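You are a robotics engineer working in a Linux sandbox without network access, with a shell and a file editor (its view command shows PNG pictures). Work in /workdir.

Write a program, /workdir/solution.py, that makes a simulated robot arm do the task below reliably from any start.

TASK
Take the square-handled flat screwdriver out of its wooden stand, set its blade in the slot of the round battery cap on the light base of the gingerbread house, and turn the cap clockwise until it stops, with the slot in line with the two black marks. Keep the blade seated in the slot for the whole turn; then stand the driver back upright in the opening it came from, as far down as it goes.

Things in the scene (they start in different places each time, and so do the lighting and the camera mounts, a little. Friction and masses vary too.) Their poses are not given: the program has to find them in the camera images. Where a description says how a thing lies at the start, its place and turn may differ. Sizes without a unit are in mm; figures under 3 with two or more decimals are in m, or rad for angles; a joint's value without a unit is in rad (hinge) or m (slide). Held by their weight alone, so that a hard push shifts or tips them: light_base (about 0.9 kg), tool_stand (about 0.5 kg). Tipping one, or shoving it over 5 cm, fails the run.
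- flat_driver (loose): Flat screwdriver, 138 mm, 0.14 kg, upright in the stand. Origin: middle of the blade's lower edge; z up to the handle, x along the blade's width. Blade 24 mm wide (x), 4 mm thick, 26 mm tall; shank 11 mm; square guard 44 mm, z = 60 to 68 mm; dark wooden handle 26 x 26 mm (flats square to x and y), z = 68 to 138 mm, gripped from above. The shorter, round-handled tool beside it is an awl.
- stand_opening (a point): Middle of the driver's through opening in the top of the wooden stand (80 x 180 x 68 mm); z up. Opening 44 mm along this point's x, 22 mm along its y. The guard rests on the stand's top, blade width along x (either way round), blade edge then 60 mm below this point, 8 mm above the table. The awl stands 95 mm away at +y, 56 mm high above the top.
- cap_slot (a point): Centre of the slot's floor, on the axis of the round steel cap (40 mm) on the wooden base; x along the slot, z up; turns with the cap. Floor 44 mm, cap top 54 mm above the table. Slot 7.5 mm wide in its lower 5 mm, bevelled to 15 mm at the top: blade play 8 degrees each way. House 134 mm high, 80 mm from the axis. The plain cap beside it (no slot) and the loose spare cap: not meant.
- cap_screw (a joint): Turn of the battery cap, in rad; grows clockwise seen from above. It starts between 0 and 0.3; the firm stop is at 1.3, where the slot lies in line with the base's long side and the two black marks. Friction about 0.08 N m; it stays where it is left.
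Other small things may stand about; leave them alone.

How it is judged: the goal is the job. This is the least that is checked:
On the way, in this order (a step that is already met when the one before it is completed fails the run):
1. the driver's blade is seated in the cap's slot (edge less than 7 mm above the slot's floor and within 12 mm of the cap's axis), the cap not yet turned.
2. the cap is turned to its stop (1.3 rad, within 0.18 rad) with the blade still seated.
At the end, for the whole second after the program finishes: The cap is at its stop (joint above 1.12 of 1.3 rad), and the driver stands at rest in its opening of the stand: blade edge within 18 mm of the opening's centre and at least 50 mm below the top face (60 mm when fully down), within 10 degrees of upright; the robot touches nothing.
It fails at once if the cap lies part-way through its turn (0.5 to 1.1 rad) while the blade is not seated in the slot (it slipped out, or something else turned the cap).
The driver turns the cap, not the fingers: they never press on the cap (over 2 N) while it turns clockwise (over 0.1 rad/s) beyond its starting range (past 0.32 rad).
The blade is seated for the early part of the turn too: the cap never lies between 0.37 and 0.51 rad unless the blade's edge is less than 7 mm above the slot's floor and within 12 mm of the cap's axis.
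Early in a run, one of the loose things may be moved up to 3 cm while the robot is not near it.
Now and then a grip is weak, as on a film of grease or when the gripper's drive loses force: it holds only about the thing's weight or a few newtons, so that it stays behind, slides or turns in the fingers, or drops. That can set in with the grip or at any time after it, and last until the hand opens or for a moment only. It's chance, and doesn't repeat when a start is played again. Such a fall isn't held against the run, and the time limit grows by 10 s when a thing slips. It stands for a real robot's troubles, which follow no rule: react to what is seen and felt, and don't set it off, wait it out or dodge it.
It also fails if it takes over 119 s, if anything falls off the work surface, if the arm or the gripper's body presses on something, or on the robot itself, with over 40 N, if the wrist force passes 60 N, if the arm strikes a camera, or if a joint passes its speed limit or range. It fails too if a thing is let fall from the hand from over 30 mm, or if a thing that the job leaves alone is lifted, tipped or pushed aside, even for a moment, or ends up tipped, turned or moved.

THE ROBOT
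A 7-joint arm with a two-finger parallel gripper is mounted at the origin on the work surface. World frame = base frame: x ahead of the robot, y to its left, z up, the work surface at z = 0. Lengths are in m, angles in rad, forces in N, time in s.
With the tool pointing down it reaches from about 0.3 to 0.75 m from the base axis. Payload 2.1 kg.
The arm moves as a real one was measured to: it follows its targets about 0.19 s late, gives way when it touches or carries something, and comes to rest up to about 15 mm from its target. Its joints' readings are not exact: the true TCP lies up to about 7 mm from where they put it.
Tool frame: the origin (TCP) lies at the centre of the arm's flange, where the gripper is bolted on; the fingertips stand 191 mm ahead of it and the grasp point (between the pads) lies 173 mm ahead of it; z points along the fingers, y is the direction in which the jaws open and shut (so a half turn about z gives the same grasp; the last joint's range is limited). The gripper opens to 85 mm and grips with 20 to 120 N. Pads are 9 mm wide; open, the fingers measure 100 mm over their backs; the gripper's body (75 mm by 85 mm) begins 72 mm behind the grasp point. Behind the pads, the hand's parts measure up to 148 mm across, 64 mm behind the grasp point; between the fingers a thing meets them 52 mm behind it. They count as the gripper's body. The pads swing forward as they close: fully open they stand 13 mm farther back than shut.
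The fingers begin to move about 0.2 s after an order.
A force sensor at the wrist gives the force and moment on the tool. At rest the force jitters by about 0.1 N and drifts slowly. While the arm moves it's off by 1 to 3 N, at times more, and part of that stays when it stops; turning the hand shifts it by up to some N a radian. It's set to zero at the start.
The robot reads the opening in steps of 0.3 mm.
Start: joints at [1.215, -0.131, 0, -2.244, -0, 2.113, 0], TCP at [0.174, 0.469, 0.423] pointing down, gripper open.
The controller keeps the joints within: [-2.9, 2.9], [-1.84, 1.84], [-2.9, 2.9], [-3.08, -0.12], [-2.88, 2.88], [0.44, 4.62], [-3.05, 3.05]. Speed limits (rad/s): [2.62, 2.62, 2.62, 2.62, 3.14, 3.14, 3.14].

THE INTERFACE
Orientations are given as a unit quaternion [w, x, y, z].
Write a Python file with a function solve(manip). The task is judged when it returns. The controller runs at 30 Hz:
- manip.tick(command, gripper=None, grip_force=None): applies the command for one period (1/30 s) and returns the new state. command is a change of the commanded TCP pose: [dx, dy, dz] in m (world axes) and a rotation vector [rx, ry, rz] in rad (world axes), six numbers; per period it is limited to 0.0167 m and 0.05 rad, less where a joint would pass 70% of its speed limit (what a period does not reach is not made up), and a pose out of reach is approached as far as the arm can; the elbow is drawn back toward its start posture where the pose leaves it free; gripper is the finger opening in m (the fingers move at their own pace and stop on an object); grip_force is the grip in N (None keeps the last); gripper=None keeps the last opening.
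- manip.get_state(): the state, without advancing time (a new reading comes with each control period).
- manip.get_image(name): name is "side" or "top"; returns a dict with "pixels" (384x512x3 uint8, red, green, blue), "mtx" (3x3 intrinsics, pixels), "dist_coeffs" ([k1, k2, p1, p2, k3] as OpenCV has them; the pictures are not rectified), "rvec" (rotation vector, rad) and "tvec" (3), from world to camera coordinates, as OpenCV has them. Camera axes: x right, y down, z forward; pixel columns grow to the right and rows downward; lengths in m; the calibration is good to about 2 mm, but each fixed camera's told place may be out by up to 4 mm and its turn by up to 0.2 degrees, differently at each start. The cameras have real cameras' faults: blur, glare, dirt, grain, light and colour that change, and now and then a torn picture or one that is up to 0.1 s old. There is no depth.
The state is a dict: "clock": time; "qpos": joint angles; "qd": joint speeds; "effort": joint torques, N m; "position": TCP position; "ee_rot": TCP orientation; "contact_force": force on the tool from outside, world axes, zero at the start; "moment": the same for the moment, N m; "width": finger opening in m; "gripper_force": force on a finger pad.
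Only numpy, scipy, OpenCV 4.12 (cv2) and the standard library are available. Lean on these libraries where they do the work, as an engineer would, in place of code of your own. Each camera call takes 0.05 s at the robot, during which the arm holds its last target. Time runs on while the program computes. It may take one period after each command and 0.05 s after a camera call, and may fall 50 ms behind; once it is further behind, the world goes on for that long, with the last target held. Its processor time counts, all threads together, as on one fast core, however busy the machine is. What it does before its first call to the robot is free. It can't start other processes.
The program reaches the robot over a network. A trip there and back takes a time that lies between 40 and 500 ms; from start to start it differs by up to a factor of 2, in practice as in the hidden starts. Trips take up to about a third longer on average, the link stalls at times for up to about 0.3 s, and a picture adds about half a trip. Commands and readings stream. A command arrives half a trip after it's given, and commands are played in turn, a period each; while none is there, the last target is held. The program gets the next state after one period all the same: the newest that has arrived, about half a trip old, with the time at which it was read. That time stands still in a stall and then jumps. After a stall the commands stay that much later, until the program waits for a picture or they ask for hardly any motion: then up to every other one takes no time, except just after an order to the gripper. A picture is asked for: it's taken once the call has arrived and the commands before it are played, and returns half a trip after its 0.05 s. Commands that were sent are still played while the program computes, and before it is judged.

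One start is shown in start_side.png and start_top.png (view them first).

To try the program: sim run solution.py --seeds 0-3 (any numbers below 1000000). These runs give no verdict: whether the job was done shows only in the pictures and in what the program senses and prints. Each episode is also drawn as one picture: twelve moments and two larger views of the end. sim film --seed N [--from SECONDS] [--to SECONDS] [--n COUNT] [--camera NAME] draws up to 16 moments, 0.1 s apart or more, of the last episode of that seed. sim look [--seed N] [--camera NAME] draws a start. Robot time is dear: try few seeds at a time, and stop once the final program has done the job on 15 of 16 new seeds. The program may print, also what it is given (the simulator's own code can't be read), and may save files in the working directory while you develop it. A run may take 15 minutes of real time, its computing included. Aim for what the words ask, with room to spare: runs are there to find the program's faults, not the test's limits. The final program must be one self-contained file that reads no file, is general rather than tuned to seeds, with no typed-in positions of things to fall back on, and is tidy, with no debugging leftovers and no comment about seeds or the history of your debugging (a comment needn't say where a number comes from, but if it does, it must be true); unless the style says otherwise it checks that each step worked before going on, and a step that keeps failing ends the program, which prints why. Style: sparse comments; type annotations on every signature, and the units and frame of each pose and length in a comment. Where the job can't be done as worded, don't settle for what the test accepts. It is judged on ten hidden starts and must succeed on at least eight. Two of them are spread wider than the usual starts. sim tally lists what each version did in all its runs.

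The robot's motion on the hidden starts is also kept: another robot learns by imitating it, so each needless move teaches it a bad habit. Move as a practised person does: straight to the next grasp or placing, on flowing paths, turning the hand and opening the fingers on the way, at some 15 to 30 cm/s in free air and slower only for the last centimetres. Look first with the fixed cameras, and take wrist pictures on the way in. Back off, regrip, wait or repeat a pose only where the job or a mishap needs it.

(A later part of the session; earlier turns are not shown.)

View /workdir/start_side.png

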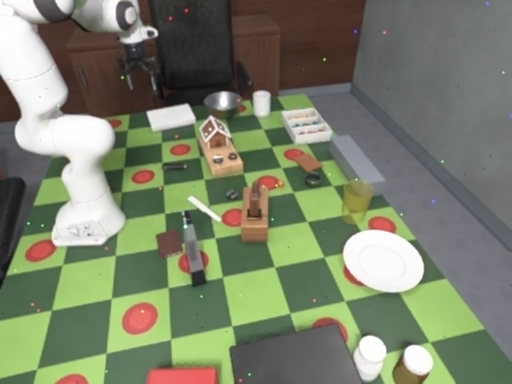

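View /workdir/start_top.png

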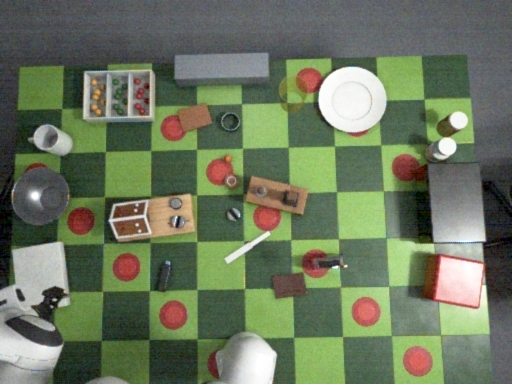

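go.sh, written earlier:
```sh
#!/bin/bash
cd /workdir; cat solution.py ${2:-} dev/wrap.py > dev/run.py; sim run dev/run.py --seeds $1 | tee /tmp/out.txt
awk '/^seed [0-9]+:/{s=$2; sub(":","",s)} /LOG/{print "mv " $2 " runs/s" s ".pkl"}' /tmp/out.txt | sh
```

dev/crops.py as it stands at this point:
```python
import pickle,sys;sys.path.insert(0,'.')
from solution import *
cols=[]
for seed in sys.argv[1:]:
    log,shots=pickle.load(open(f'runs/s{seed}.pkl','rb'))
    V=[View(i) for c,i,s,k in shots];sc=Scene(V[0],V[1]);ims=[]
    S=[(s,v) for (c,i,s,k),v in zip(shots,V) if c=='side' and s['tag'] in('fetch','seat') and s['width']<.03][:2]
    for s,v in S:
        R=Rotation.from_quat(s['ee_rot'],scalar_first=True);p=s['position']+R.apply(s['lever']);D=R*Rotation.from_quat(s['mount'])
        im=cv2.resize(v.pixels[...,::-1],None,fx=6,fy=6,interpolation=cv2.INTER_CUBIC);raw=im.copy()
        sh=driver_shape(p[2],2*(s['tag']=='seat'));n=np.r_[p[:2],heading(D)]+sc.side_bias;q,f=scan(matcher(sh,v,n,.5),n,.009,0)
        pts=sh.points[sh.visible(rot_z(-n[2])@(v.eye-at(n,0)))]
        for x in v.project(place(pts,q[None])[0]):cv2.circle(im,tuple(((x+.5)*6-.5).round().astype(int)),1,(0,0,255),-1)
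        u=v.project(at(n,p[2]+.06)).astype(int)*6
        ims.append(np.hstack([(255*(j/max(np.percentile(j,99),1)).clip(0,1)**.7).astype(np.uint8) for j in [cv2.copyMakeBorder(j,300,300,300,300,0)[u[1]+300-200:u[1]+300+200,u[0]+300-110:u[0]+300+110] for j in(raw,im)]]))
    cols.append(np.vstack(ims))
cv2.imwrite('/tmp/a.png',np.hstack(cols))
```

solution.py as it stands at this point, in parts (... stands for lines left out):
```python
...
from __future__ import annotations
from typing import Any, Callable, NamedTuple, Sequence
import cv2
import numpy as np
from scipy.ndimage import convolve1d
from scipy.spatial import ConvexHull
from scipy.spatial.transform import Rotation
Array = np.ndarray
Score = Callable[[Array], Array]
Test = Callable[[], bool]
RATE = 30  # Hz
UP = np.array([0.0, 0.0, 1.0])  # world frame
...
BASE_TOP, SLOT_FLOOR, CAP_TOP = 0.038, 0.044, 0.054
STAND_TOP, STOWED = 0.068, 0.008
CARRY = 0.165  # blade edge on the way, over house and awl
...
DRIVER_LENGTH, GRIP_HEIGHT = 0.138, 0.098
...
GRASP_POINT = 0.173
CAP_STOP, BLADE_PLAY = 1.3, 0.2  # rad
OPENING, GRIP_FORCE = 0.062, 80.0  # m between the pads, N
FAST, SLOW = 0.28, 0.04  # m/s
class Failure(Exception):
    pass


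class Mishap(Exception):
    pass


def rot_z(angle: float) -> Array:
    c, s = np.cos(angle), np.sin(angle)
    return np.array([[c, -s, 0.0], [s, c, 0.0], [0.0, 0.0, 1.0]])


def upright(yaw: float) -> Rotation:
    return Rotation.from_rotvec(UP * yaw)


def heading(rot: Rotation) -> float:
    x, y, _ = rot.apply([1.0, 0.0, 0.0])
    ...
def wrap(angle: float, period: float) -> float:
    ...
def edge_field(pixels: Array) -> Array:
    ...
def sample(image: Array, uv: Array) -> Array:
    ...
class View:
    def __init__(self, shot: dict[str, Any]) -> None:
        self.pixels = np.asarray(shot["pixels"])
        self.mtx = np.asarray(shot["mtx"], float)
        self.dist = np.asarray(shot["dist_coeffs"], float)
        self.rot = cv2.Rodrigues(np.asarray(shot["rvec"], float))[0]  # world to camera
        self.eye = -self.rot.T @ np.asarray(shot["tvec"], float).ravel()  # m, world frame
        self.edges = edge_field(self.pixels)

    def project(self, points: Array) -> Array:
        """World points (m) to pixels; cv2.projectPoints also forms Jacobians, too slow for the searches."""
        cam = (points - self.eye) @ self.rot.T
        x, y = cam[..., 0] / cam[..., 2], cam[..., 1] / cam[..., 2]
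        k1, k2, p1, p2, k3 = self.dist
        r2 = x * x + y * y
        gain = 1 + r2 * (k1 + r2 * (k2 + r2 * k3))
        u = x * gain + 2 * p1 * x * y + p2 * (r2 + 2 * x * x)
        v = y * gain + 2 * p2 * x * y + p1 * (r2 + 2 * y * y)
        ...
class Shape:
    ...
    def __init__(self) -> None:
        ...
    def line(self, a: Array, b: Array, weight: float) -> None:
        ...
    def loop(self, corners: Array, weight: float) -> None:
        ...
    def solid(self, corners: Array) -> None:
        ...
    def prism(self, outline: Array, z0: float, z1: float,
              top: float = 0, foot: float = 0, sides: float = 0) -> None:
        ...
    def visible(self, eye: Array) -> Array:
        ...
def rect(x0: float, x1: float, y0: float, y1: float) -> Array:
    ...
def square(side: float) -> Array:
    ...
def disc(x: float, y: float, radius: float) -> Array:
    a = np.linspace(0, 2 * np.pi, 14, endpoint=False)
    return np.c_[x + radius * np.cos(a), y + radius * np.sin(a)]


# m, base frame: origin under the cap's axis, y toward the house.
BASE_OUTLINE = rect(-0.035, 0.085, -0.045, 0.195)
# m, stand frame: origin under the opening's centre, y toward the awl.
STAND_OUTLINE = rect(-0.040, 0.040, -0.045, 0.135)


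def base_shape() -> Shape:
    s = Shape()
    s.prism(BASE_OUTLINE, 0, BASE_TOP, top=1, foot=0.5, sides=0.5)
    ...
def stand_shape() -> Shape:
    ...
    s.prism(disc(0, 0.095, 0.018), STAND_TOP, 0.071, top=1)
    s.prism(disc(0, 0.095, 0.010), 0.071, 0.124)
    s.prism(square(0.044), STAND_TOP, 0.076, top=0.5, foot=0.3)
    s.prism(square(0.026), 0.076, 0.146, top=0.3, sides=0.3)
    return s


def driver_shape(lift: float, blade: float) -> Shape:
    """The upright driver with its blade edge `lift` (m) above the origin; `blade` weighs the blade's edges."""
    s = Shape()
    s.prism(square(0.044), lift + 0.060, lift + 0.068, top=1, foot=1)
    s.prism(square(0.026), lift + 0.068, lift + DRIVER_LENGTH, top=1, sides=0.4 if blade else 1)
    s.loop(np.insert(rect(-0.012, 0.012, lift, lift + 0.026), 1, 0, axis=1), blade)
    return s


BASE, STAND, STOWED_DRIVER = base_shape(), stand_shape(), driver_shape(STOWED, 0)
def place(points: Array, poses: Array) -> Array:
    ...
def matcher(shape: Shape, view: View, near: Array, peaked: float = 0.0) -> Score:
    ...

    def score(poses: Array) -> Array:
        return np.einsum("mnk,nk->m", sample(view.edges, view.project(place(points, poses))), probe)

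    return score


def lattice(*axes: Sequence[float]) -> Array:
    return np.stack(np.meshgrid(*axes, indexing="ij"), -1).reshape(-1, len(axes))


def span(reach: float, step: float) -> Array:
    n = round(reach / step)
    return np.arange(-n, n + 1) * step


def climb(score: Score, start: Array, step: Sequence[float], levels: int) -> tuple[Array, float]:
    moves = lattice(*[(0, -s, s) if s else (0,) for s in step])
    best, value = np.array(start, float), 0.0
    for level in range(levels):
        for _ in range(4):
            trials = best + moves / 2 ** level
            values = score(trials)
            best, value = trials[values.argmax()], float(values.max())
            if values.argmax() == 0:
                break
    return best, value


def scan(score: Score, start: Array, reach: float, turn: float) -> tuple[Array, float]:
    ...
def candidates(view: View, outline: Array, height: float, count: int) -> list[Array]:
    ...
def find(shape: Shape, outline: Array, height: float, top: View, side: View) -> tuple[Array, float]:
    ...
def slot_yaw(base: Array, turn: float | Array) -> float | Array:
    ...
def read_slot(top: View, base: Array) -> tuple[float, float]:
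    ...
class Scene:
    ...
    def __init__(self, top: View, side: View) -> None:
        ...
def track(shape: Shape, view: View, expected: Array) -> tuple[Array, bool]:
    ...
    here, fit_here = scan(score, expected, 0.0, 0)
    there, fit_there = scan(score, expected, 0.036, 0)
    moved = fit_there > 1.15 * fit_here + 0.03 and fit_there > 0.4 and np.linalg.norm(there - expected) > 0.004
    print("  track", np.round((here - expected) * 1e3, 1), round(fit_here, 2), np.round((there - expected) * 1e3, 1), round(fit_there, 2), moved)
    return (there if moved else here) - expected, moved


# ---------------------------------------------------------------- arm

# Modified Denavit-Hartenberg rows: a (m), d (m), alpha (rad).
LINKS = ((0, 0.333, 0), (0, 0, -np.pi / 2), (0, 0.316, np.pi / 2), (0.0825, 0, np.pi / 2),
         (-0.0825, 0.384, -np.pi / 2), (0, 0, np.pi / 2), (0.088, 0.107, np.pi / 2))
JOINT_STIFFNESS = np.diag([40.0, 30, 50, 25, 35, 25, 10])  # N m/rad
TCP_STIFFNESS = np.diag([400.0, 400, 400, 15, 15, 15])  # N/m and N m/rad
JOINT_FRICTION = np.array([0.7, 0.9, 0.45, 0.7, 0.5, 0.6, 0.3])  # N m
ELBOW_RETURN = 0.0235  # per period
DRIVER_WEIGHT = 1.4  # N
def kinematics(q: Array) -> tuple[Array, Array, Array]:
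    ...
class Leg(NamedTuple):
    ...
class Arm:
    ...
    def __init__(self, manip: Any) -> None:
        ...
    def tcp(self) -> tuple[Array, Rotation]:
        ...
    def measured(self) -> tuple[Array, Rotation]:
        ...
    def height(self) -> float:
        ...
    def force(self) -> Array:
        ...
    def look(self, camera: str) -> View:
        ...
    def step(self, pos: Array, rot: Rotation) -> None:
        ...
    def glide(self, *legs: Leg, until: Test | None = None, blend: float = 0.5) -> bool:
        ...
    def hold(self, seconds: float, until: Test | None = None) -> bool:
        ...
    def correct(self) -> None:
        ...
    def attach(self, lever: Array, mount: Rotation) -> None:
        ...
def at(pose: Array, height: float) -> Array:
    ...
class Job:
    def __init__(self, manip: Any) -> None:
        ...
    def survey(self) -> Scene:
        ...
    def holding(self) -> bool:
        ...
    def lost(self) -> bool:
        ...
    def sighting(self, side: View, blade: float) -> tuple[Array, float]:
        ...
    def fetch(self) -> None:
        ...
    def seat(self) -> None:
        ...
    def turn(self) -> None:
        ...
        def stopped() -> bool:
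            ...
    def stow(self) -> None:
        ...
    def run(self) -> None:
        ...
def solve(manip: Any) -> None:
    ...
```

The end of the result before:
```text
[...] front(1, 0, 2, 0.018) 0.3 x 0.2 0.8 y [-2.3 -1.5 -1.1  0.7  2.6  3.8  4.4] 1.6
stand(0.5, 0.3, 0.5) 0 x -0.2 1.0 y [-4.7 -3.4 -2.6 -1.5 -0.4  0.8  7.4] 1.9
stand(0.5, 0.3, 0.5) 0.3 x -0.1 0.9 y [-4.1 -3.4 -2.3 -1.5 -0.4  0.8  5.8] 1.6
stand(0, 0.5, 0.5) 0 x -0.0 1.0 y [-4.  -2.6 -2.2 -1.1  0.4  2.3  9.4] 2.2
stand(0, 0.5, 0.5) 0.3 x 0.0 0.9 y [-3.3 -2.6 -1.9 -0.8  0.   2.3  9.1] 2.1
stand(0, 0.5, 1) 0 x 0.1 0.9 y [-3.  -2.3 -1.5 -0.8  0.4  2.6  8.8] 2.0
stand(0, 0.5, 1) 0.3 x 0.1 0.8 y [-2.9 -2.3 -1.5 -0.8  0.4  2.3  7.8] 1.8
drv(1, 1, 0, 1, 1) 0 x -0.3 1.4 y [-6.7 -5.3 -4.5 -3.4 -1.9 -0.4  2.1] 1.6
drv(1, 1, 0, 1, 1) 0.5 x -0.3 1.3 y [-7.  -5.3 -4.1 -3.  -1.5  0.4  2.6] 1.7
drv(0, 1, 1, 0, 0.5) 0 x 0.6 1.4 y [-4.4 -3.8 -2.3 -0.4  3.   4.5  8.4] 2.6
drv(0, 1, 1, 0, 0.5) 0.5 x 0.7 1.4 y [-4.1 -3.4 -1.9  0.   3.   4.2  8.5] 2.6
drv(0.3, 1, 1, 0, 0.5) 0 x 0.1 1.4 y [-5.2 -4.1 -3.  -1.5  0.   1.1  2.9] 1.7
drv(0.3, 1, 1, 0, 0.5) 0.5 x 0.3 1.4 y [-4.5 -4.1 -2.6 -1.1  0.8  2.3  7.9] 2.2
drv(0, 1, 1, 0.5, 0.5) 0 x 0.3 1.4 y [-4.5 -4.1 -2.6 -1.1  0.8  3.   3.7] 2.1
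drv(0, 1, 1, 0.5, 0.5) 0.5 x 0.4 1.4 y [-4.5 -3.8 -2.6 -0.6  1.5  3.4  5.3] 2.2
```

```bash
cd /workdir; cat > dev/drop_only.py <<'E'

import random
def _run(self):
    arm=self.arm;start=(arm.pos.copy(),arm.rot)
    self.fetch();sc=self.scene
    u=random.Random(int(sc.base[0]*1e6)).choice([.25,.5,.75,1.0]);print('drop at',u)
    rot=upright(self.grip_yaw-.3*u);p=sc.stand+(sc.base-sc.stand)*u
    arm.glide(Leg(at(arm.pos,CARRY),arm.rot),Leg(at(p,CARRY),rot),*([Leg(at(p,.09),rot)] if u==1 else []),until=lambda:np.linalg.norm((arm.pos-p)[:2])<.03 and u<1)
    arm.opening=.04;arm.hold(.6)
    arm.glide(Leg(at(arm.pos,CARRY+.03),arm.rot),Leg(*start,.4));arm.hold(.3)
    arm.look('top');arm.look('side')
Job.run=_run
E
dev/go.sh 12-17 dev/drop_only.py | grep -E "^seed|drop|peaks"; python -c "
import pickle,numpy as np,cv2
o=[]
for s in range(12,18):
  log,sh=pickle.load(open(f'runs/s{s}.pkl','rb'))
  o.append(np.hstack([cv2.resize(sh[-2][1]['pixels'][120:270,100:400,::-1],None,fx=2.2,fy=2.2,interpolation=2),cv2.resize(sh[-1][1]['pixels'][130:280,190:340,::-1],None,fx=2.2,fy=2.2,interpolation=2)]))
cv2.imwrite('/tmp/a.png',np.vstack([np.hstack(o[i:i+2]) for i in(0,2,4)]))"
```

View /tmp/a.png

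```text
seed 12: ran (15.47 s, 0.17 s of it while the program computed)
  peaks (forces smoothed over 0.04 s; joint_speed as a share of its limit): {'wrist_N': 6.37, 'joint_speed': 0.3}
    drop at 0.5
seed 13: ran (17.14 s, 0.17 s of it while the program computed)
  peaks (forces smoothed over 0.04 s; joint_speed as a share of its limit): {'wrist_N': 4.87, 'joint_speed': 0.3}
    drop at 0.75
seed 14: ran (15.87 s, 0.16 s of it while the program computed)
  peaks (forces smoothed over 0.04 s; joint_speed as a share of its limit): {'wrist_N': 3.56, 'joint_speed': 0.35}
    drop at 0.75
seed 15: ran (15.23 s, 0.15 s of it while the program computed)
  peaks (forces smoothed over 0.04 s; joint_speed as a share of its limit): {'wrist_N': 5.89, 'joint_speed': 0.29}
    drop at 0.5
seed 16: ran (16.97 s, 0.14 s of it while the program computed)
  peaks (forces smoothed over 0.04 s; joint_speed as a share of its limit): {'wrist_N': 6.61, 'joint_speed': 0.42}
    drop at 0.25
seed 17: ran (17.21 s, 0.17 s of it while the program computed)
  peaks (forces smoothed over 0.04 s; joint_speed as a share of its limit): {'wrist_N': 3.58, 'joint_speed': 0.48}
    drop at 1.0
seed 12 drawn, picture: /workdir/pics/film_25_12.png
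seed 13 drawn, picture: /workdir/pics/film_25_13.png
seed 14 drawn, picture: /workdir/pics/film_25_14.png
seed 15 drawn, picture: /workdir/pics/film_25_15.png
seed 16 drawn, picture: /workdir/pics/film_25_16.png
seed 17 drawn, picture: /workdir/pics/film_25_17.png
```

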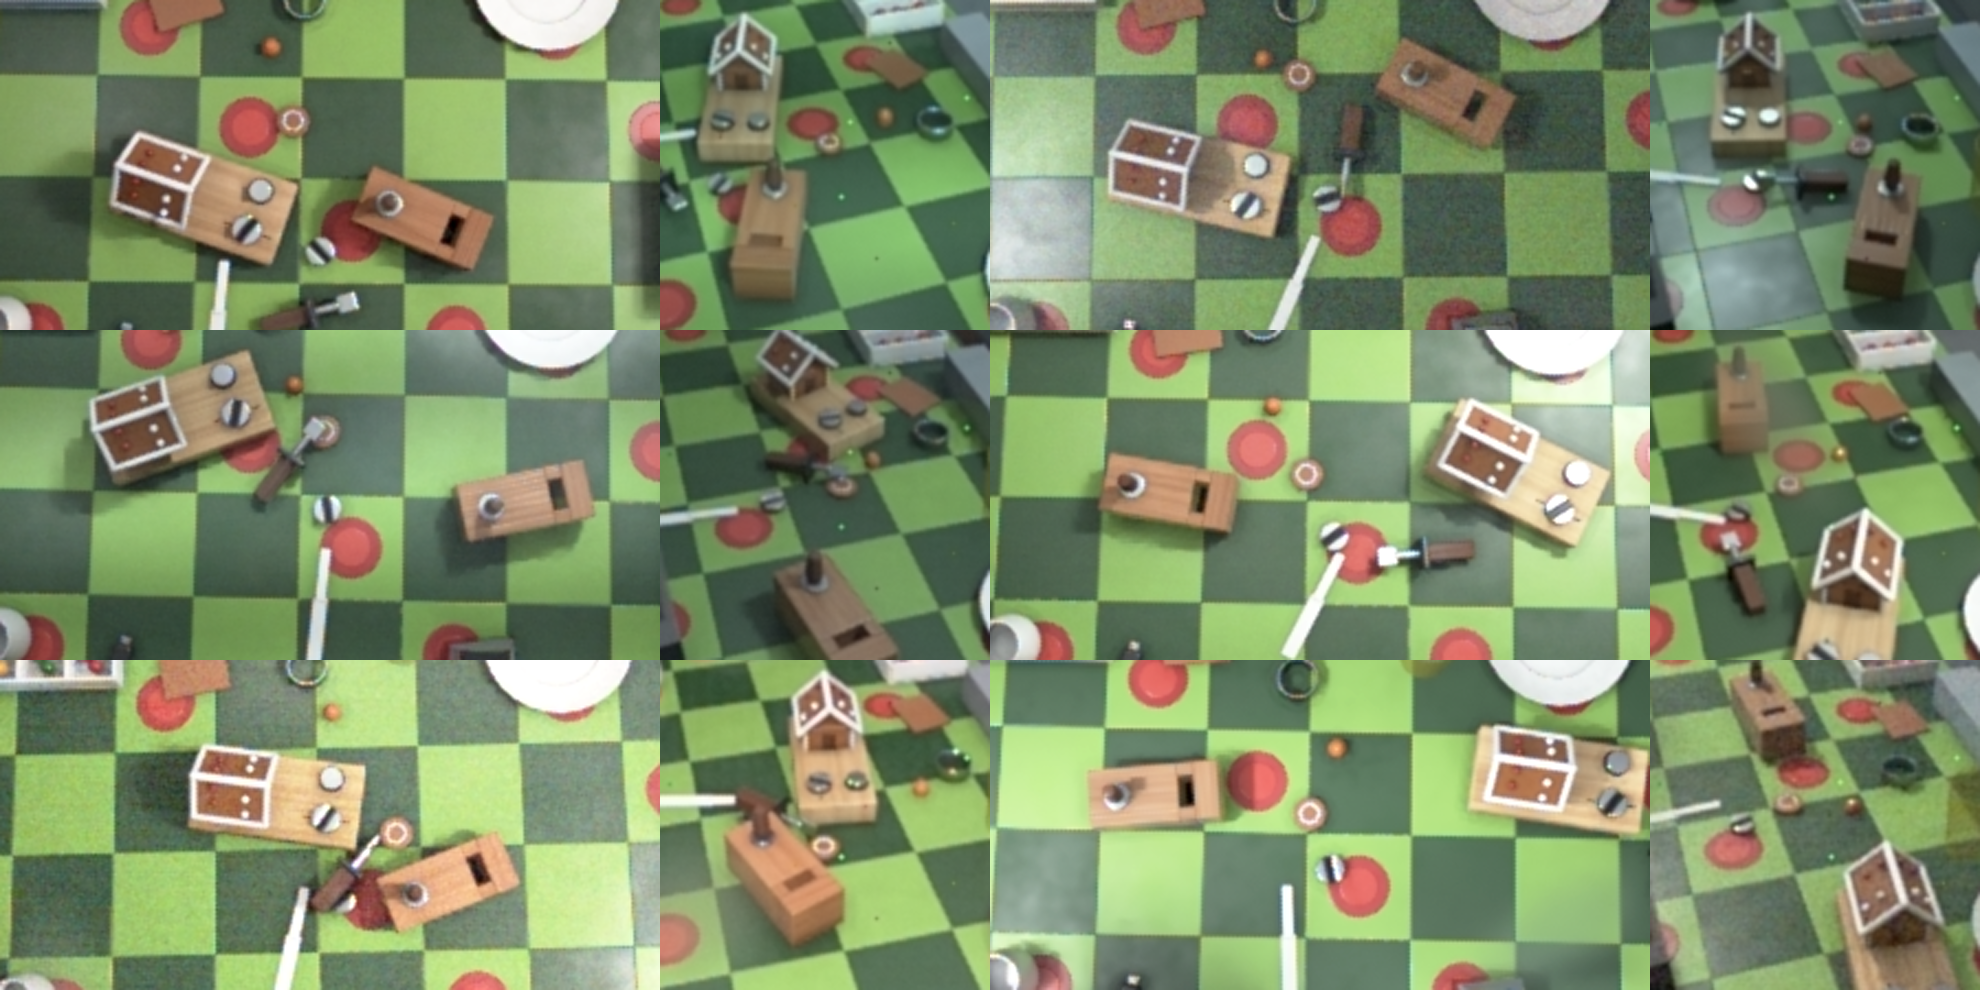

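```bash
cd /workdir; python - <<'E'
s=open('solution.py').read()
def rep(a,b):
    global s
    assert s.count(a)==1,a
    s=s.replace(a,b)
a=s.index("def driver_shape");b=s.index("def lattice(")
s=s[:a]+'''def upright_driver_shape(blade: float) -> Shape:
    """Mainly the outline, as the side camera sees it; `blade` weighs the blade's edges."""
    s = Shape()
    s.prism(square(0.044), 0.060, 0.068, top=0.3, foot=1, sides=1)
    s.prism(square(0.026), 0.068, DRIVER_LENGTH, top=0.3, sides=0.5)
    s.loop(BLADE, blade)
    return s


def fallen_driver_shape() -> Shape:
    """Its origin is the grip point, not the blade edge."""
    s = Shape()
    s.prism(square(0.044), 0.060 - GRIP_HEIGHT, 0.068 - GRIP_HEIGHT, top=0.7, foot=1, sides=1)
    s.prism(square(0.026), 0.068 - GRIP_HEIGHT, DRIVER_LENGTH - GRIP_HEIGHT, top=1, sides=1)
    s.prism(square(0.010), 0.026 - GRIP_HEIGHT, 0.060 - GRIP_HEIGHT, sides=0.7)
    s.prism(rect(-0.012, 0.012, -0.0025, 0.0025), -GRIP_HEIGHT, 0.026 - GRIP_HEIGHT, top=0.7, foot=0.7, sides=0.7)
    return s


BLADE = np.insert(rect(-0.012, 0.012, 0, 0.026), 1, 0, axis=1)  # m, driver frame
BASE, STAND = base_shape(), stand_shape()
STOWED_DRIVER, HELD_DRIVER, FALLEN_DRIVER = upright_driver_shape(0), upright_driver_shape(2), fallen_driver_shape()


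def pose_of(x: float, y: float, z: float = 0.0, yaw: float = 0.0, lean: float = 0.0, roll: float = 0.0) -> Array:
    return np.array([x, y, z, yaw, lean, roll])


def attitude(poses: Array) -> Rotation:
    return Rotation.from_euler("ZYZ", poses[..., 3:])


def place(points: Array, poses: Array) -> Array:
    """Own-frame points (n, 3) under poses (m, 6) to world points (m, n, 3); m."""
    return points @ attitude(poses).as_matrix().transpose(0, 2, 1) + poses[:, None, :3]


def matcher(shape: Shape, view: View, near: Array, peaked: float = 0.0) -> Score:
    """How well the shape's edges fit the picture, for poses close to `near`."""
    turn = attitude(near)
    seen = shape.visible(turn.inv().apply(view.eye - near[:3]))
    points = shape.points[seen]
    world = turn.apply(points) + near[:3]
    along = view.project(world + 0.001 * turn.apply(shape.tangents[seen])) - view.project(world)
    twice = 2 * np.arctan2(along[:, 1], along[:, 0])
    weight = shape.weights[seen] * np.linalg.norm(along, axis=1)
    probe = -np.c_[np.cos(twice), np.sin(twice)] * (weight / weight.sum())[:, None]
    probe = np.c_[(1 - peaked) * probe, peaked * probe]

    def score(poses: Array) -> Array:
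        return np.einsum("mnk,nk->m", sample(view.edges, view.project(place(points, poses))), probe)

    return score


'''+s[b:]
a=s.index("def climb(");b=s.index("# ---------------------------------------------------------------- arm")
s=s[:a]+'''def climb(score: Score, start: Array, step: Array, levels: int) -> tuple[Array, float]:
    moves = lattice(*[(0, -s, s) if s else (0,) for s in step])
    best, value = start, 0.0
    for level in range(levels):
        for _ in range(4):
            trials = best + moves / 2 ** level
            values = score(trials)
            best, value = trials[values.argmax()], float(values.max())
            if values.argmax() == 0:
                break
    return best, value


def scan(score: Score, start: Array, reach: float, turn: float = 0.0) -> tuple[Array, float]:
    """Best pose within about `reach` (m, level) and `turn` (rad, yaw) of `start`."""
    trials = start + lattice(span(reach, 0.003), span(reach, 0.003), [0], span(turn, 0.05), [0], [0])
    return climb(score, trials[score(trials).argmax()], pose_of(0.0015, 0.0015, yaw=0.02 if turn else 0), 3)


def candidates(view: View, outline: Array, height: float, count: int) -> list[Array]:
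    """Poses, anywhere in reach, at which a wooden rectangle shows `height` (m) above the table."""
    cell = 0.004
    xs, ys = np.arange(0.12, 0.92, cell), np.arange(-0.72, 0.72, cell)
    uv = view.project(lattice(xs, ys, [height]).reshape(len(xs), len(ys), 3).transpose(1, 0, 2))
    flat = sample(view.pixels, uv)
    heed = sample(view.heed, uv)
    edges = cv2.GaussianBlur(edge_field(flat)[..., :2] * heed[..., None], (0, 0), 0.8)
    red, green, _ = cv2.split(cv2.GaussianBlur(flat.astype(np.float32), (0, 0), 1.0))
    warm = cv2.blur(np.clip(12 * (red - green) / (red + green + 6), -1, 1), (5, 5))
    centre = outline.mean(0)
    rim = Shape()
    rim.loop(np.c_[outline - centre, np.zeros(4)], 1)
    every = 1 + len(rim.points) // 50
    points, tangents = rim.points[::every], rim.tangents[::every]
    pad = int(np.linalg.norm(points, axis=1).max() / cell) + 2
    h, w = len(ys) - 2 * pad, len(xs) - 2 * pad
    yaws = np.arange(40) * np.pi / 40
    maps = np.zeros((len(yaws), h, w), np.float32)
    for total, yaw in zip(maps, yaws):
        across = edges @ np.array([np.cos(2 * yaw), np.sin(2 * yaw)], np.float32) / len(points)
        sides = across, -across
        cells = upright(yaw).apply(points)[:, :2] / cell
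        for (i, j), tangent in zip(np.round(cells).astype(int) + pad, tangents):
            total += sides[int(abs(tangent[0]) > 0.5)][j:j + h, i:i + w]
        inner = np.round(0.6 * cells[::3]).astype(int) + pad
        total += sum(warm[j:j + h, i:i + w] for i, j in inner) * (0.25 / len(inner))
    found = []
    for _ in range(count):
        k, j, i = np.unravel_index(maps.argmax(), maps.shape)
        maps[np.arange(k - 2, k + 3) % len(yaws), max(j - 3, 0):j + 4, max(i - 3, 0):i + 4] = -np.inf
        for yaw in (yaws[k], yaws[k] - np.pi):
            origin = [xs[i + pad], ys[j + pad], 0] - upright(yaw).apply([*centre, 0])
            found.append(pose_of(*origin, yaw))
    return found


def find(shape: Shape, outline: Array, height: float, top: View, side: View) -> tuple[Array, float]:
    """Pose as the top camera has it, and the summed fit in both cameras."""
    best, best_fit = np.zeros(6), -np.inf
    for source in (top, side):
        for pose in candidates(source, outline, height, 5):
            pose, fit = climb(matcher(shape, top, pose), pose, pose_of(0.003, 0.003, yaw=0.03), 2)
            fit += climb(matcher(shape, side, pose), pose, pose_of(0.003, 0.003), 2)[1]
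            if fit > best_fit:
                best, best_fit = pose, fit
        if best_fit > 1.0:
            break
    return climb(matcher(shape, top, best, 1.0), best, pose_of(0.001, 0.001, yaw=0.01), 3)[0], best_fit


def track(shape: Shape, view: View, expected: Array) -> tuple[Array, bool]:
    """Offset of a thing from its expected pose, and whether it has clearly been moved."""
    score = matcher(shape, view, expected, 0.2)
    fit_here = scan(score, expected, 0)[1]
    there, fit_there = scan(score, expected, 0.039)
    moved = fit_there > max(1.15 * fit_here + 0.03, 0.4)
    pose = scan(matcher(shape, view, expected, 1.0), there if moved else expected, 0)[0]
    print("  track", np.round((pose - expected)[:2] * 1e3, 1), round(fit_here, 2), np.round((there - expected)[:2] * 1e3, 1), round(fit_there, 2), moved)
    return pose - expected, moved or np.linalg.norm(pose - expected) > 0.007


def slot_yaw(base: Array, turn: float | Array) -> float | Array:
    """World yaw of the slot when the cap's joint is at `turn` (rad)."""
    return base[3] - np.pi / 2 + CAP_STOP - turn


def read_slot(top: View, base: Array) -> tuple[float, float]:
    """The cap's joint angle (rad), and the share of the cap's contrast that lies across that slot."""
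    turns = np.arange(-0.3, 1.7, 0.02)
    points = lattice(np.linspace(-0.013, 0.013, 9), np.linspace(-0.010, 0.010, 13), [CAP_TOP - 0.002])
    poses = np.array([pose_of(*base[:3], yaw) for yaw in slot_yaw(base, turns)])
    grey = sample(top.pixels.astype(np.float32), top.project(place(points, poses))).mean(2).reshape(-1, 9, 13)
    share = grey.mean(1).var(1) / (grey.var((1, 2)) + 1)
    return float(turns[share.argmax()]), float(share.max())


class Scene:
    """Poses of base, stand and stowed driver, between the two cameras' estimates."""

    def __init__(self, top: View, side: View) -> None:
        self.top, self.side = top, side
        base, base_fit = find(BASE, BASE_OUTLINE, BASE_TOP, top, side)
        stand, stand_fit = find(STAND, STAND_OUTLINE, STAND_TOP, top, side)
        self.fit = min(base_fit, stand_fit)
        self.turn, self.slot_fit = read_slot(top, base)
        on_base, on_stand = matcher(BASE, side, base, 0.7), matcher(STAND, side, stand, 0.7)
        gap = scan(lambda d: on_base(base + d) + on_stand(stand + d), np.zeros(6), 0.018)[0]
        # What each camera adds to a pose.
        self.top_bias = -gap * pose_of(0.5, 0.4)
        self.side_bias = gap + self.top_bias
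        self.base, self.stand = base - self.top_bias, stand - self.top_bias
        near = stand + pose_of(0, 0, STOWED + GRIP_HEIGHT)
        above, aside = matcher(STOWED_FROM_ABOVE, top, near, 0.5), matcher(STOWED_DRIVER, side, near, 0.2)
        down = gap - pose_of(0, 0, GRIP_HEIGHT)
        driver, self.driver_fit = scan(lambda p: above(p) + 0.5 * aside(p + down), near, 0.009, 0.15)
        self.driver = driver - self.top_bias - pose_of(0, 0, GRIP_HEIGHT)

    def fallen_driver(self) -> tuple[Array, float]:
        """Pose of the grip point of the driver, wherever it lies or leans, and the summed fit."""
        def both(near: Array) -> Score:
            above = matcher(FALLEN_DRIVER, self.top, near, 0.3)
            aside = matcher(FALLEN_DRIVER, self.side, near, 0.3)
            return lambda p: above(p + self.top_bias) + aside(p + self.side_bias)

        guesses = []
        for flat in candidates(self.top, rect(-0.030, 0.040, -0.013, 0.013), 0.03, 8):
            ray = self.top.eye - at(flat, 0.03)
            line = np.c_[at(flat, 0.03) + np.outer(span(0.048, 0.008) + 0.034, ray / ray[2]), np.zeros((13, 3))]
            for lean, roll in lattice([1.1, 1.4, 1.7, 2.0], [0, np.pi / 2]):
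                guesses.append(line + pose_of(0, 0, 0, flat[3], lean, roll) - self.top_bias)
        for lean in span(0.6, 0.2):
            pose = pose_of(*self.base[:2], SLOT_FLOOR, slot_yaw(self.base, self.turn) + np.pi / 2, lean, np.pi / 2)
            guesses.append(pose[None] + np.r_[attitude(pose).apply(GRIP_HEIGHT * UP), 0, 0, 0])
        rated = []
        for poses in guesses:
            values = both(poses[len(poses) // 3])(poses)
            rated.append((poses[values.argmax()], values.max()))
        rated = sorted(rated, key=lambda entry: -entry[1])[:8]
        step = pose_of(0.003, 0.003, 0.003, 0.06, 0.08)
        rated = [climb(both(pose), pose, step, 2) for pose, _ in rated]
        pose = max(rated, key=lambda entry: entry[1])[0]
        return climb(both(pose), pose, step / 2, 3)


'''+s[b:]
rep('''BLADE = np.insert''','''def stowed_from_above_shape() -> Shape:
    s = Shape()
    s.prism(square(0.044), 0.060 - GRIP_HEIGHT, 0.068 - GRIP_HEIGHT, top=1, foot=1)
    s.prism(square(0.026), 0.068 - GRIP_HEIGHT, DRIVER_LENGTH - GRIP_HEIGHT, top=1, sides=1)
    return s


STOWED_FROM_ABOVE = stowed_from_above_shape()
BLADE = np.insert''')
rep('''        self.edges = edge_field(self.pixels)
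''','''        self.edges = edge_field(self.pixels)
        self.heed = np.ones(self.pixels.shape[:2], np.float32)

    def discount(self, earlier: View) -> None:
        """Fade the edges that an earlier picture from this camera shows too."""
        now, then = self.edges[..., :2], earlier.edges[..., :2]
        shared = cv2.blur((now * then).sum(2), (3, 3)) / (cv2.blur((now * now).sum(2), (3, 3)) + 0.02)
        heed = 1 - 0.8 * np.clip(shared, 0, 1)
        self.heed *= heed
        self.edges = self.edges * heed[..., None]
''')
rep('''def rot_z(angle: float) -> Array:
    c, s = np.cos(angle), np.sin(angle)
    return np.array([[c, -s, 0.0], [s, c, 0.0], [0.0, 0.0, 1.0]])


''','')
open('solution.py','w').write(s)
E
cat > dev/t7.py <<'E'
import pickle,sys,time;sys.path.insert(0,'.')
from solution import *
np.set_printoptions(precision=3,suppress=True,linewidth=220,floatmode='fixed')
o=[]
for seed in sys.argv[1:]:
    log,shots=pickle.load(open(f'runs/s{seed}.pkl','rb'))
    V=[View(i) for c,i,s,k in shots];t=time.time();sc=Scene(V[-2],V[-1]);sc0=Scene(V[0],V[1])
    sc.top.discount(V[0]);sc.side.discount(V[1])
    p,f=sc.fallen_driver();print(seed,p,round(f,2),'stowed fit',round(sc.driver_fit,2),round(sc0.driver_fit,2),round(sc.fit,2),time.time()-t)
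    col=[]
    for v,b in((sc.top,sc.top_bias),(sc.side,sc.side_bias)):
        im=cv2.resize(v.pixels[...,::-1],None,fx=5,fy=5,interpolation=2);q=p+b
        pts=FALLEN_DRIVER.points[FALLEN_DRIVER.visible(attitude(q).inv().apply(v.eye-q[:3]))]
        for x in v.project(place(pts,q[None])[0]):cv2.circle(im,tuple(((x+.5)*5-.5).round().astype(int)),1,(0,255,255),-1)
        u=v.project(q[:3]).astype(int)*5+300;col.append(cv2.copyMakeBorder(im,300,300,300,300,0)[u[1]-160:u[1]+160,u[0]-160:u[0]+160])
    o.append(np.vstack(col))
cv2.imwrite('/tmp/a.png',np.hstack(o))
E
python dev/t7.py 12 13 14 15 16 17
```

View /tmp/a.png

```text
12 [0.298 0.015 0.016 1.862 1.670 1.571] 1.63 stowed fit 0.76 1.16 1.18 1.527012825012207
13 [ 0.557 -0.075  0.017 -0.145  1.640  0.000] 1.09 stowed fit 0.45 0.88 1.11 1.2619762420654297
14 [ 0.547  0.224  0.077 -1.279  1.510  0.000] 0.71 stowed fit 0.57 0.98 1.12 1.2484550476074219
15 [ 0.428 -0.199  0.017 -1.455  1.700  1.571] 1.56 stowed fit 0.77 1.05 1.05 1.2335546016693115
16 [ 0.605  0.100  0.108 -1.867  1.160  1.571] 0.77 stowed fit 0.65 1.19 1.16 1.1989071369171143
17 [ 0.607 -0.319  0.116  1.462  2.040  0.000] 0.59 stowed fit 0.43 1.24 1.1 1.167417049407959
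```

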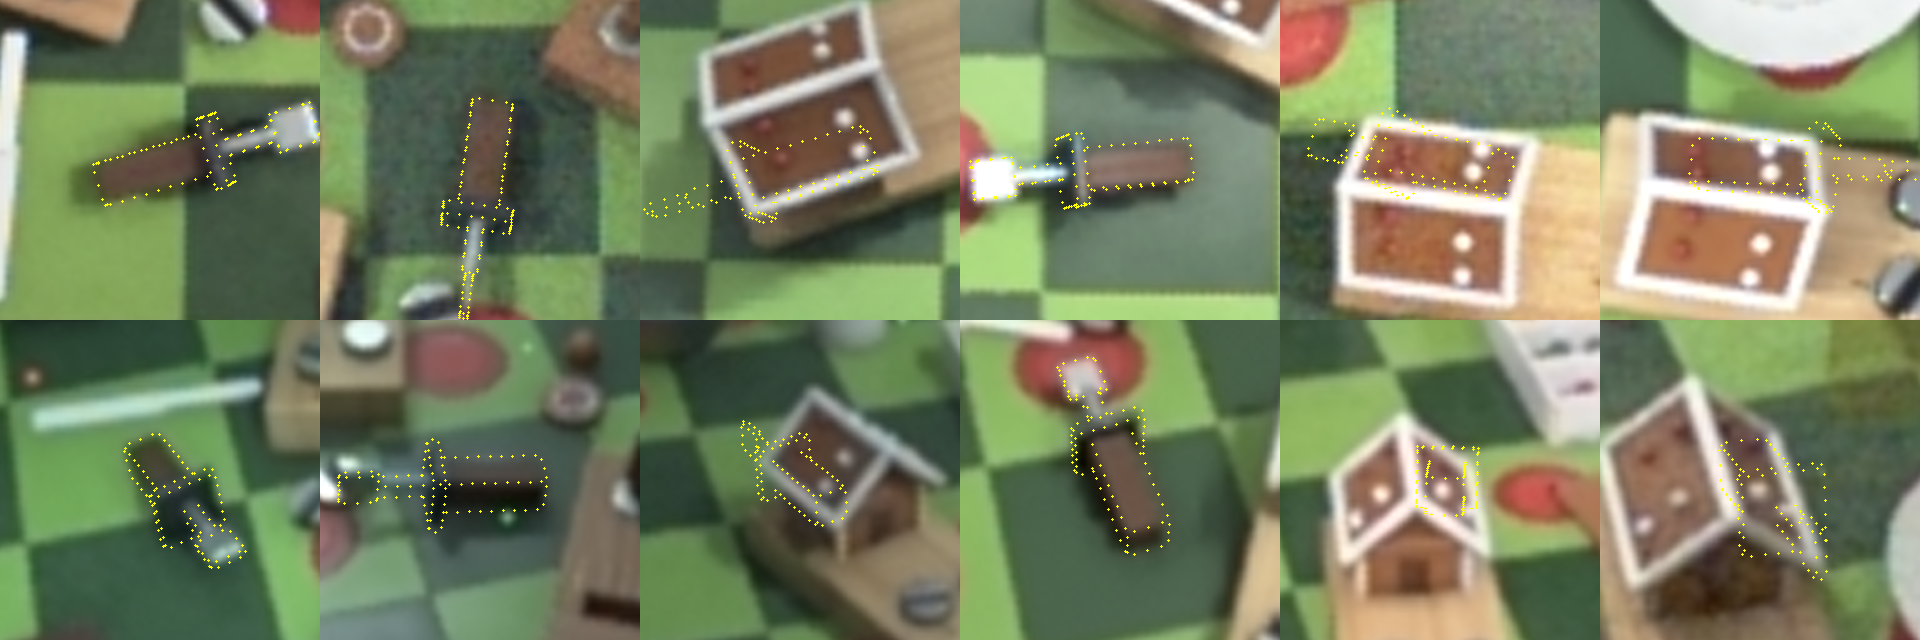

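```bash
cd /workdir; python - <<'E'
s=open('solution.py').read()
def rep(a,b):
    global s
    assert s.count(a)==1,a
    s=s.replace(a,b)
rep('''        heed = 1 - 0.8 * np.clip(shared, 0, 1)
        self.heed *= heed
        self.edges = self.edges * heed[..., None]
''','''        self.fade(1 - 0.8 * np.clip(shared, 0, 1))

    def blank(self, corners: Array) -> None:
        """Drop the edges within the outline of some world points (m)."""
        hull = cv2.convexHull(self.project(corners).round().astype(np.int32))
        self.fade(cv2.fillConvexPoly(np.ones_like(self.heed), hull, 0))

    def fade(self, heed: Array) -> None:
        heed = np.minimum(heed, self.heed)
        self.edges = self.edges * (heed / np.maximum(self.heed, 1e-3))[..., None]
        self.heed = heed
''')
rep('''        guesses = []
''','''        for view in (self.top, self.side):
            view.blank(place(ROOF, self.base[None])[0])
        guesses = []
''')
rep('''# m, stand frame''','''ROOF = np.array([[0.025 + x, y, z] for x, z in ((-0.057, 0.082), (0, 0.138), (0.057, 0.082)) for y in (0.074, 0.186)])
# m, stand frame''')
rep("0.03, 8):","0.03, 12):")
rep("+ 6), -1, 1), (5, 5))","+ 6), -1, 1) * heed.clip(0, 0.5) * 2, (5, 5))")
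open('solution.py','w').write(s)
E
sed -i 's/sc.top.discount(V\[0\]);/sc.top.discount(V[0]);sc.top.discount(V[3]);/' dev/t7.py; python dev/t7.py 12 13 14 15 16 17; python -c "
import pickle,numpy as np,cv2
log,sh=pickle.load(open(f'runs/s17.pkl','rb'));a=cv2.imread('/tmp/a.png');b=np.hstack([sh[-2][1]['pixels'],sh[-1][1]['pixels']])[...,::-1]
cv2.imwrite('/tmp/a.png',np.vstack([a,cv2.resize(b,(1920,720))]))"
```

View /tmp/a.png

```text
12 [0.298 0.016 0.016 1.862 1.660 1.571] 1.57 stowed fit 0.76 1.16 1.18 1.4013216495513916
13 [ 0.557 -0.075  0.016 -0.142  1.650  0.000] 0.88 stowed fit 0.45 0.88 1.11 1.2946674823760986
14 [0.522 0.032 0.018 2.521 1.700 1.571] 0.88 stowed fit 0.57 0.98 1.12 1.2616608142852783
15 [ 0.428 -0.199  0.017 -1.455  1.700  1.571] 1.55 stowed fit 0.77 1.05 1.05 1.2507846355438232
16 [ 0.441 -0.028  0.028  2.401  1.400  0.000] 0.64 stowed fit 0.65 1.19 1.16 1.2482984066009521
17 [ 0.506 -0.500  0.062 -0.247  1.730  1.571] 0.61 stowed fit 0.43 1.24 1.1 1.220686912536621
```

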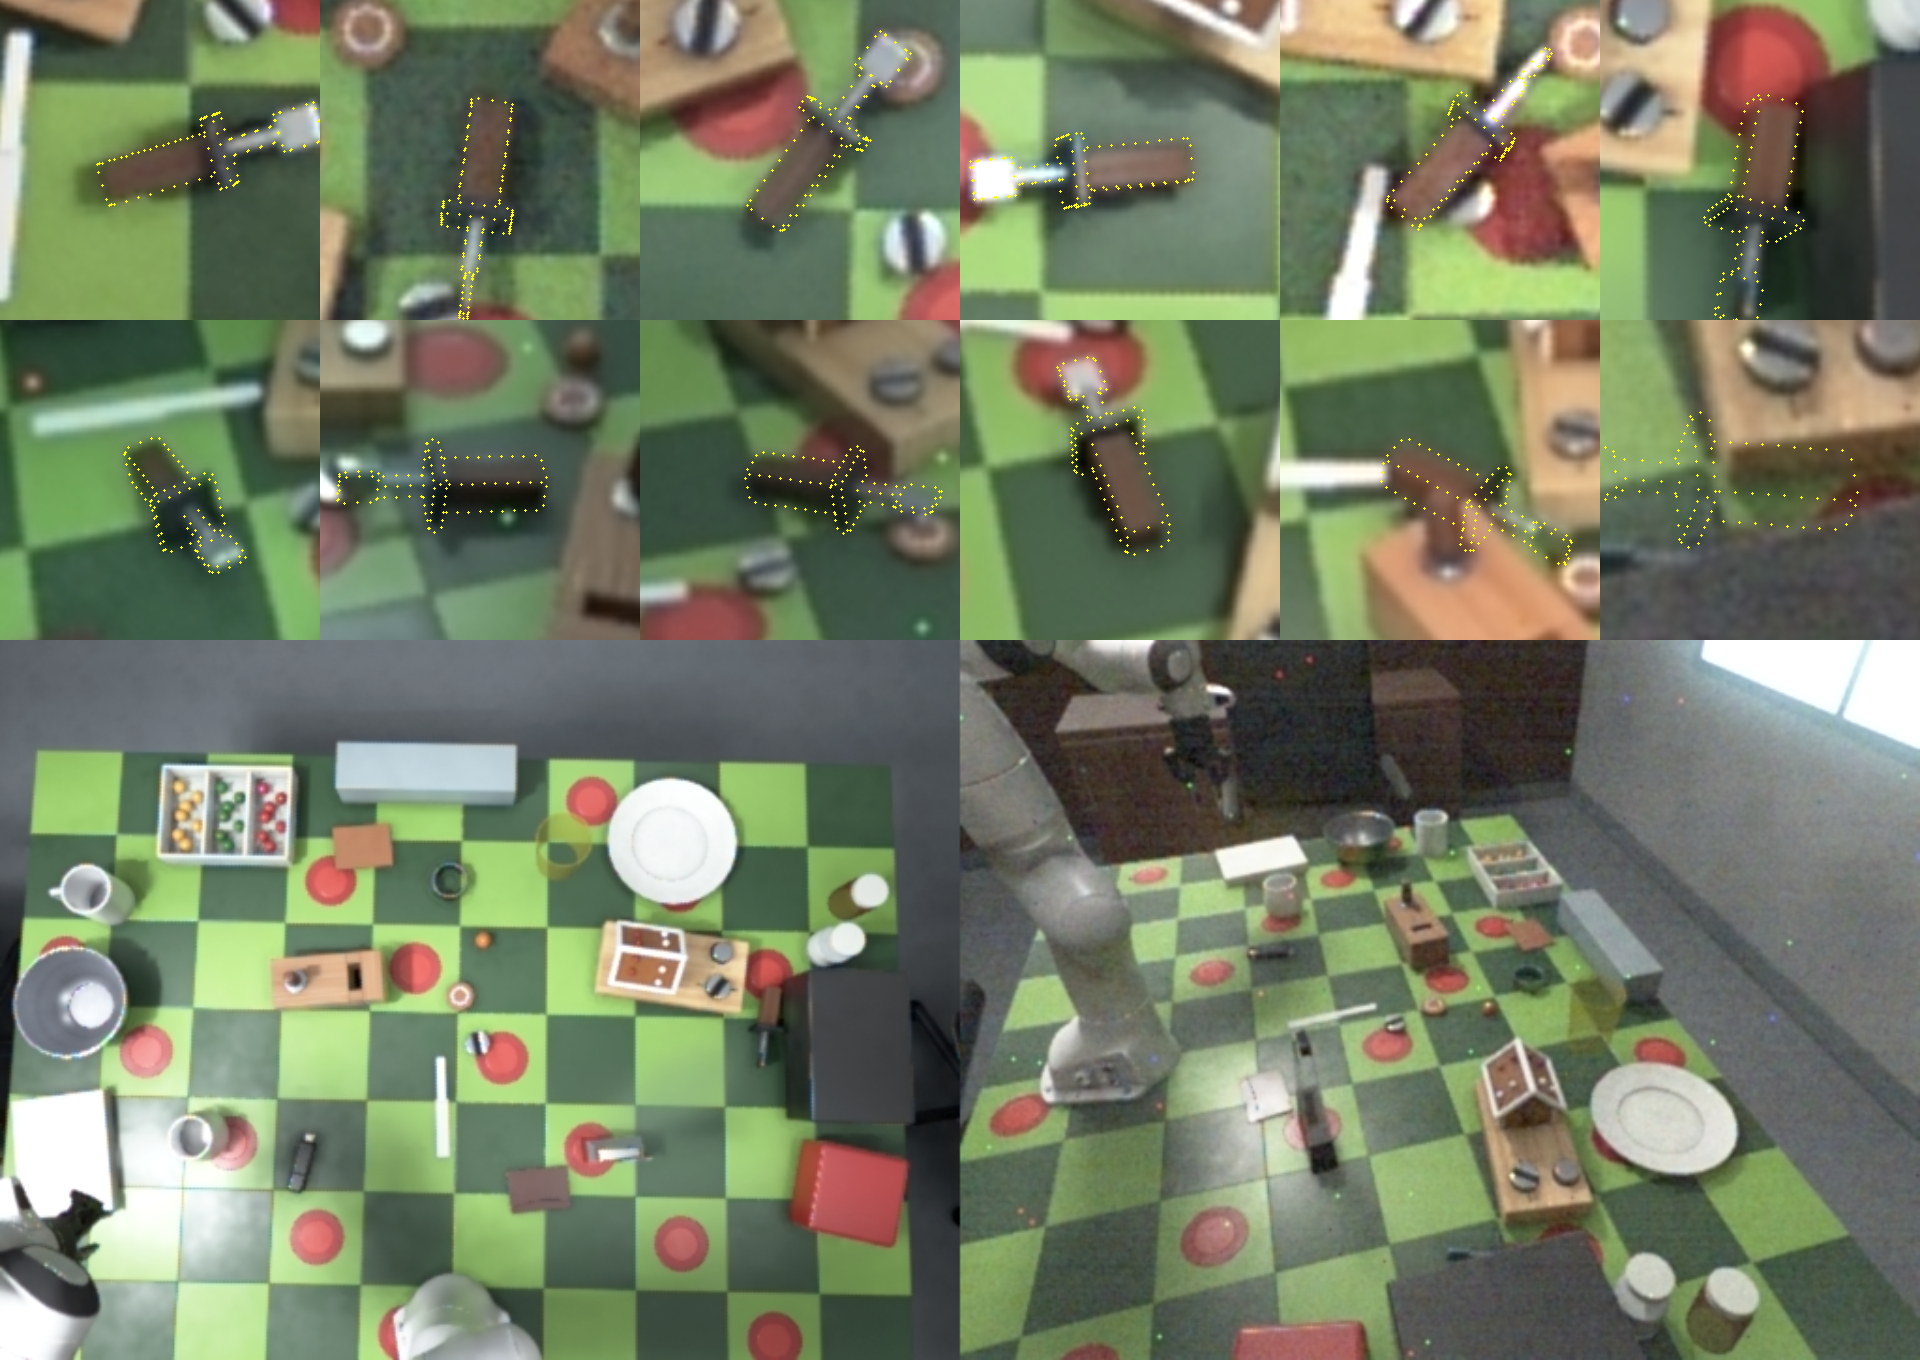

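```bash
cd /workdir; cat > dev/t8.py <<'E'
import pickle,sys,time;sys.path.insert(0,'.')
from solution import *
np.set_printoptions(precision=2,suppress=True,linewidth=220,floatmode='fixed')
def mk(gt,gf,gs,ht,hs):
    s=Shape();s.prism(square(0.044), 0.060, 0.068, top=gt, foot=gf, sides=gs);s.prism(square(0.026), 0.068, DRIVER_LENGTH, top=ht, sides=hs);return s
E=Shape();E.loop(np.c_[rect(-.022,.022,-.011,.011),[.06]*4],1)
SH=[STOWED_DRIVER,mk(0,.5,1,.3,1),mk(1,1,0,0,0),E]
R={}
for seed in [1,2,3,4,5,6,12,13,14,15,16,17]:
    log,shots=pickle.load(open(f'runs/s{seed}.pkl','rb'))
    V=[View(i) for c,i,s,k in shots];sc=Scene(V[0],V[1])
    for n,((c,i,s,k),v) in enumerate(zip(shots,V)):
        absent=s['tag']=='seat' or (seed>=12 and n>=5)
        if not absent and (s['width']<.05 or (c=='top' and n>0)):continue
        p=sc.stand+pose_of(0,0,STOWED)+(sc.top_bias if c=='top' else sc.side_bias)
        R.setdefault((c,absent),[]).append([scan(matcher(sh,v,p),p,0 if sh is E else .006)[1] for sh in SH])
for s in range(120):
    d=pickle.load(open(f'data/l{s}.pkl','rb'));t,v=View(d['top'][0]),View(d['side'][0]);sc=Scene(t,v)
    for c,w,b in(('top',t,sc.top_bias),('side',v,sc.side_bias)):
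        p=sc.stand+pose_of(0,0,STOWED)+b;R.setdefault((c,'looks'),[]).append([scan(matcher(sh,w,p),p,0 if sh is E else .006)[1] for sh in SH])
for k,v in R.items():
    v=np.array(v);v=np.c_[v,v[:,0]-v[:,3],v[:,2]-v[:,3]];print(k,len(v));print(np.percentile(v,[0,5,50,95,100],axis=0))
E
python dev/t8.py
```

```text
('top', False) 12
[[ 0.41  0.22  0.46  0.21 -0.00  0.11]
 [ 0.43  0.25  0.47  0.21  0.01  0.14]
 [ 0.53  0.33  0.66  0.36  0.18  0.29]
 [ 0.60  0.48  0.73  0.53  0.32  0.48]
 [ 0.61  0.50  0.74  0.54  0.33  0.48]]
('side', False) 30
[[ 0.34  0.30  0.20 -0.06 -0.03  0.13]
 [ 0.40  0.34  0.28  0.03  0.02  0.17]
 [ 0.53  0.55  0.61  0.35  0.18  0.26]
 [ 0.64  0.70  0.73  0.50  0.46  0.32]
 [ 0.65  0.71  0.73  0.52  0.50  0.33]]
('side', True) 12
[[ 0.17  0.00  0.20  0.33 -0.59 -0.33]
 [ 0.17  0.02  0.28  0.41 -0.59 -0.33]
 [ 0.23  0.09  0.44  0.72 -0.50 -0.30]
 [ 0.36  0.28  0.55  0.83 -0.14 -0.04]
 [ 0.38  0.29  0.58  0.83  0.05  0.25]]
('top', True) 6
[[ 0.28  0.10  0.44  0.76 -0.53 -0.40]
 [ 0.29  0.12  0.44  0.78 -0.52 -0.39]
 [ 0.35  0.19  0.48  0.84 -0.48 -0.34]
 [ 0.39  0.28  0.55  0.85 -0.46 -0.29]
 [ 0.39  0.30  0.57  0.86 -0.46 -0.28]]
('top', 'looks') 120
[[ 0.24  0.11  0.30  0.04 -0.09 -0.01]
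 [ 0.41  0.25  0.48  0.16 -0.00  0.14]
 [ 0.52  0.36  0.67  0.31  0.20  0.32]
 [ 0.60  0.47  0.77  0.50  0.36  0.54]
 [ 0.65  0.50  0.80  0.59  0.47  0.59]]
('side', 'looks') 120
[[ 0.30  0.27  0.13 -0.16 -0.05 -0.02]
 [ 0.41  0.37  0.34  0.15  0.04  0.15]
 [ 0.52  0.50  0.62  0.36  0.15  0.26]
 [ 0.61  0.65  0.73  0.48  0.41  0.37]
 [ 0.64  0.71  0.78  0.53  0.61  0.54]]
```

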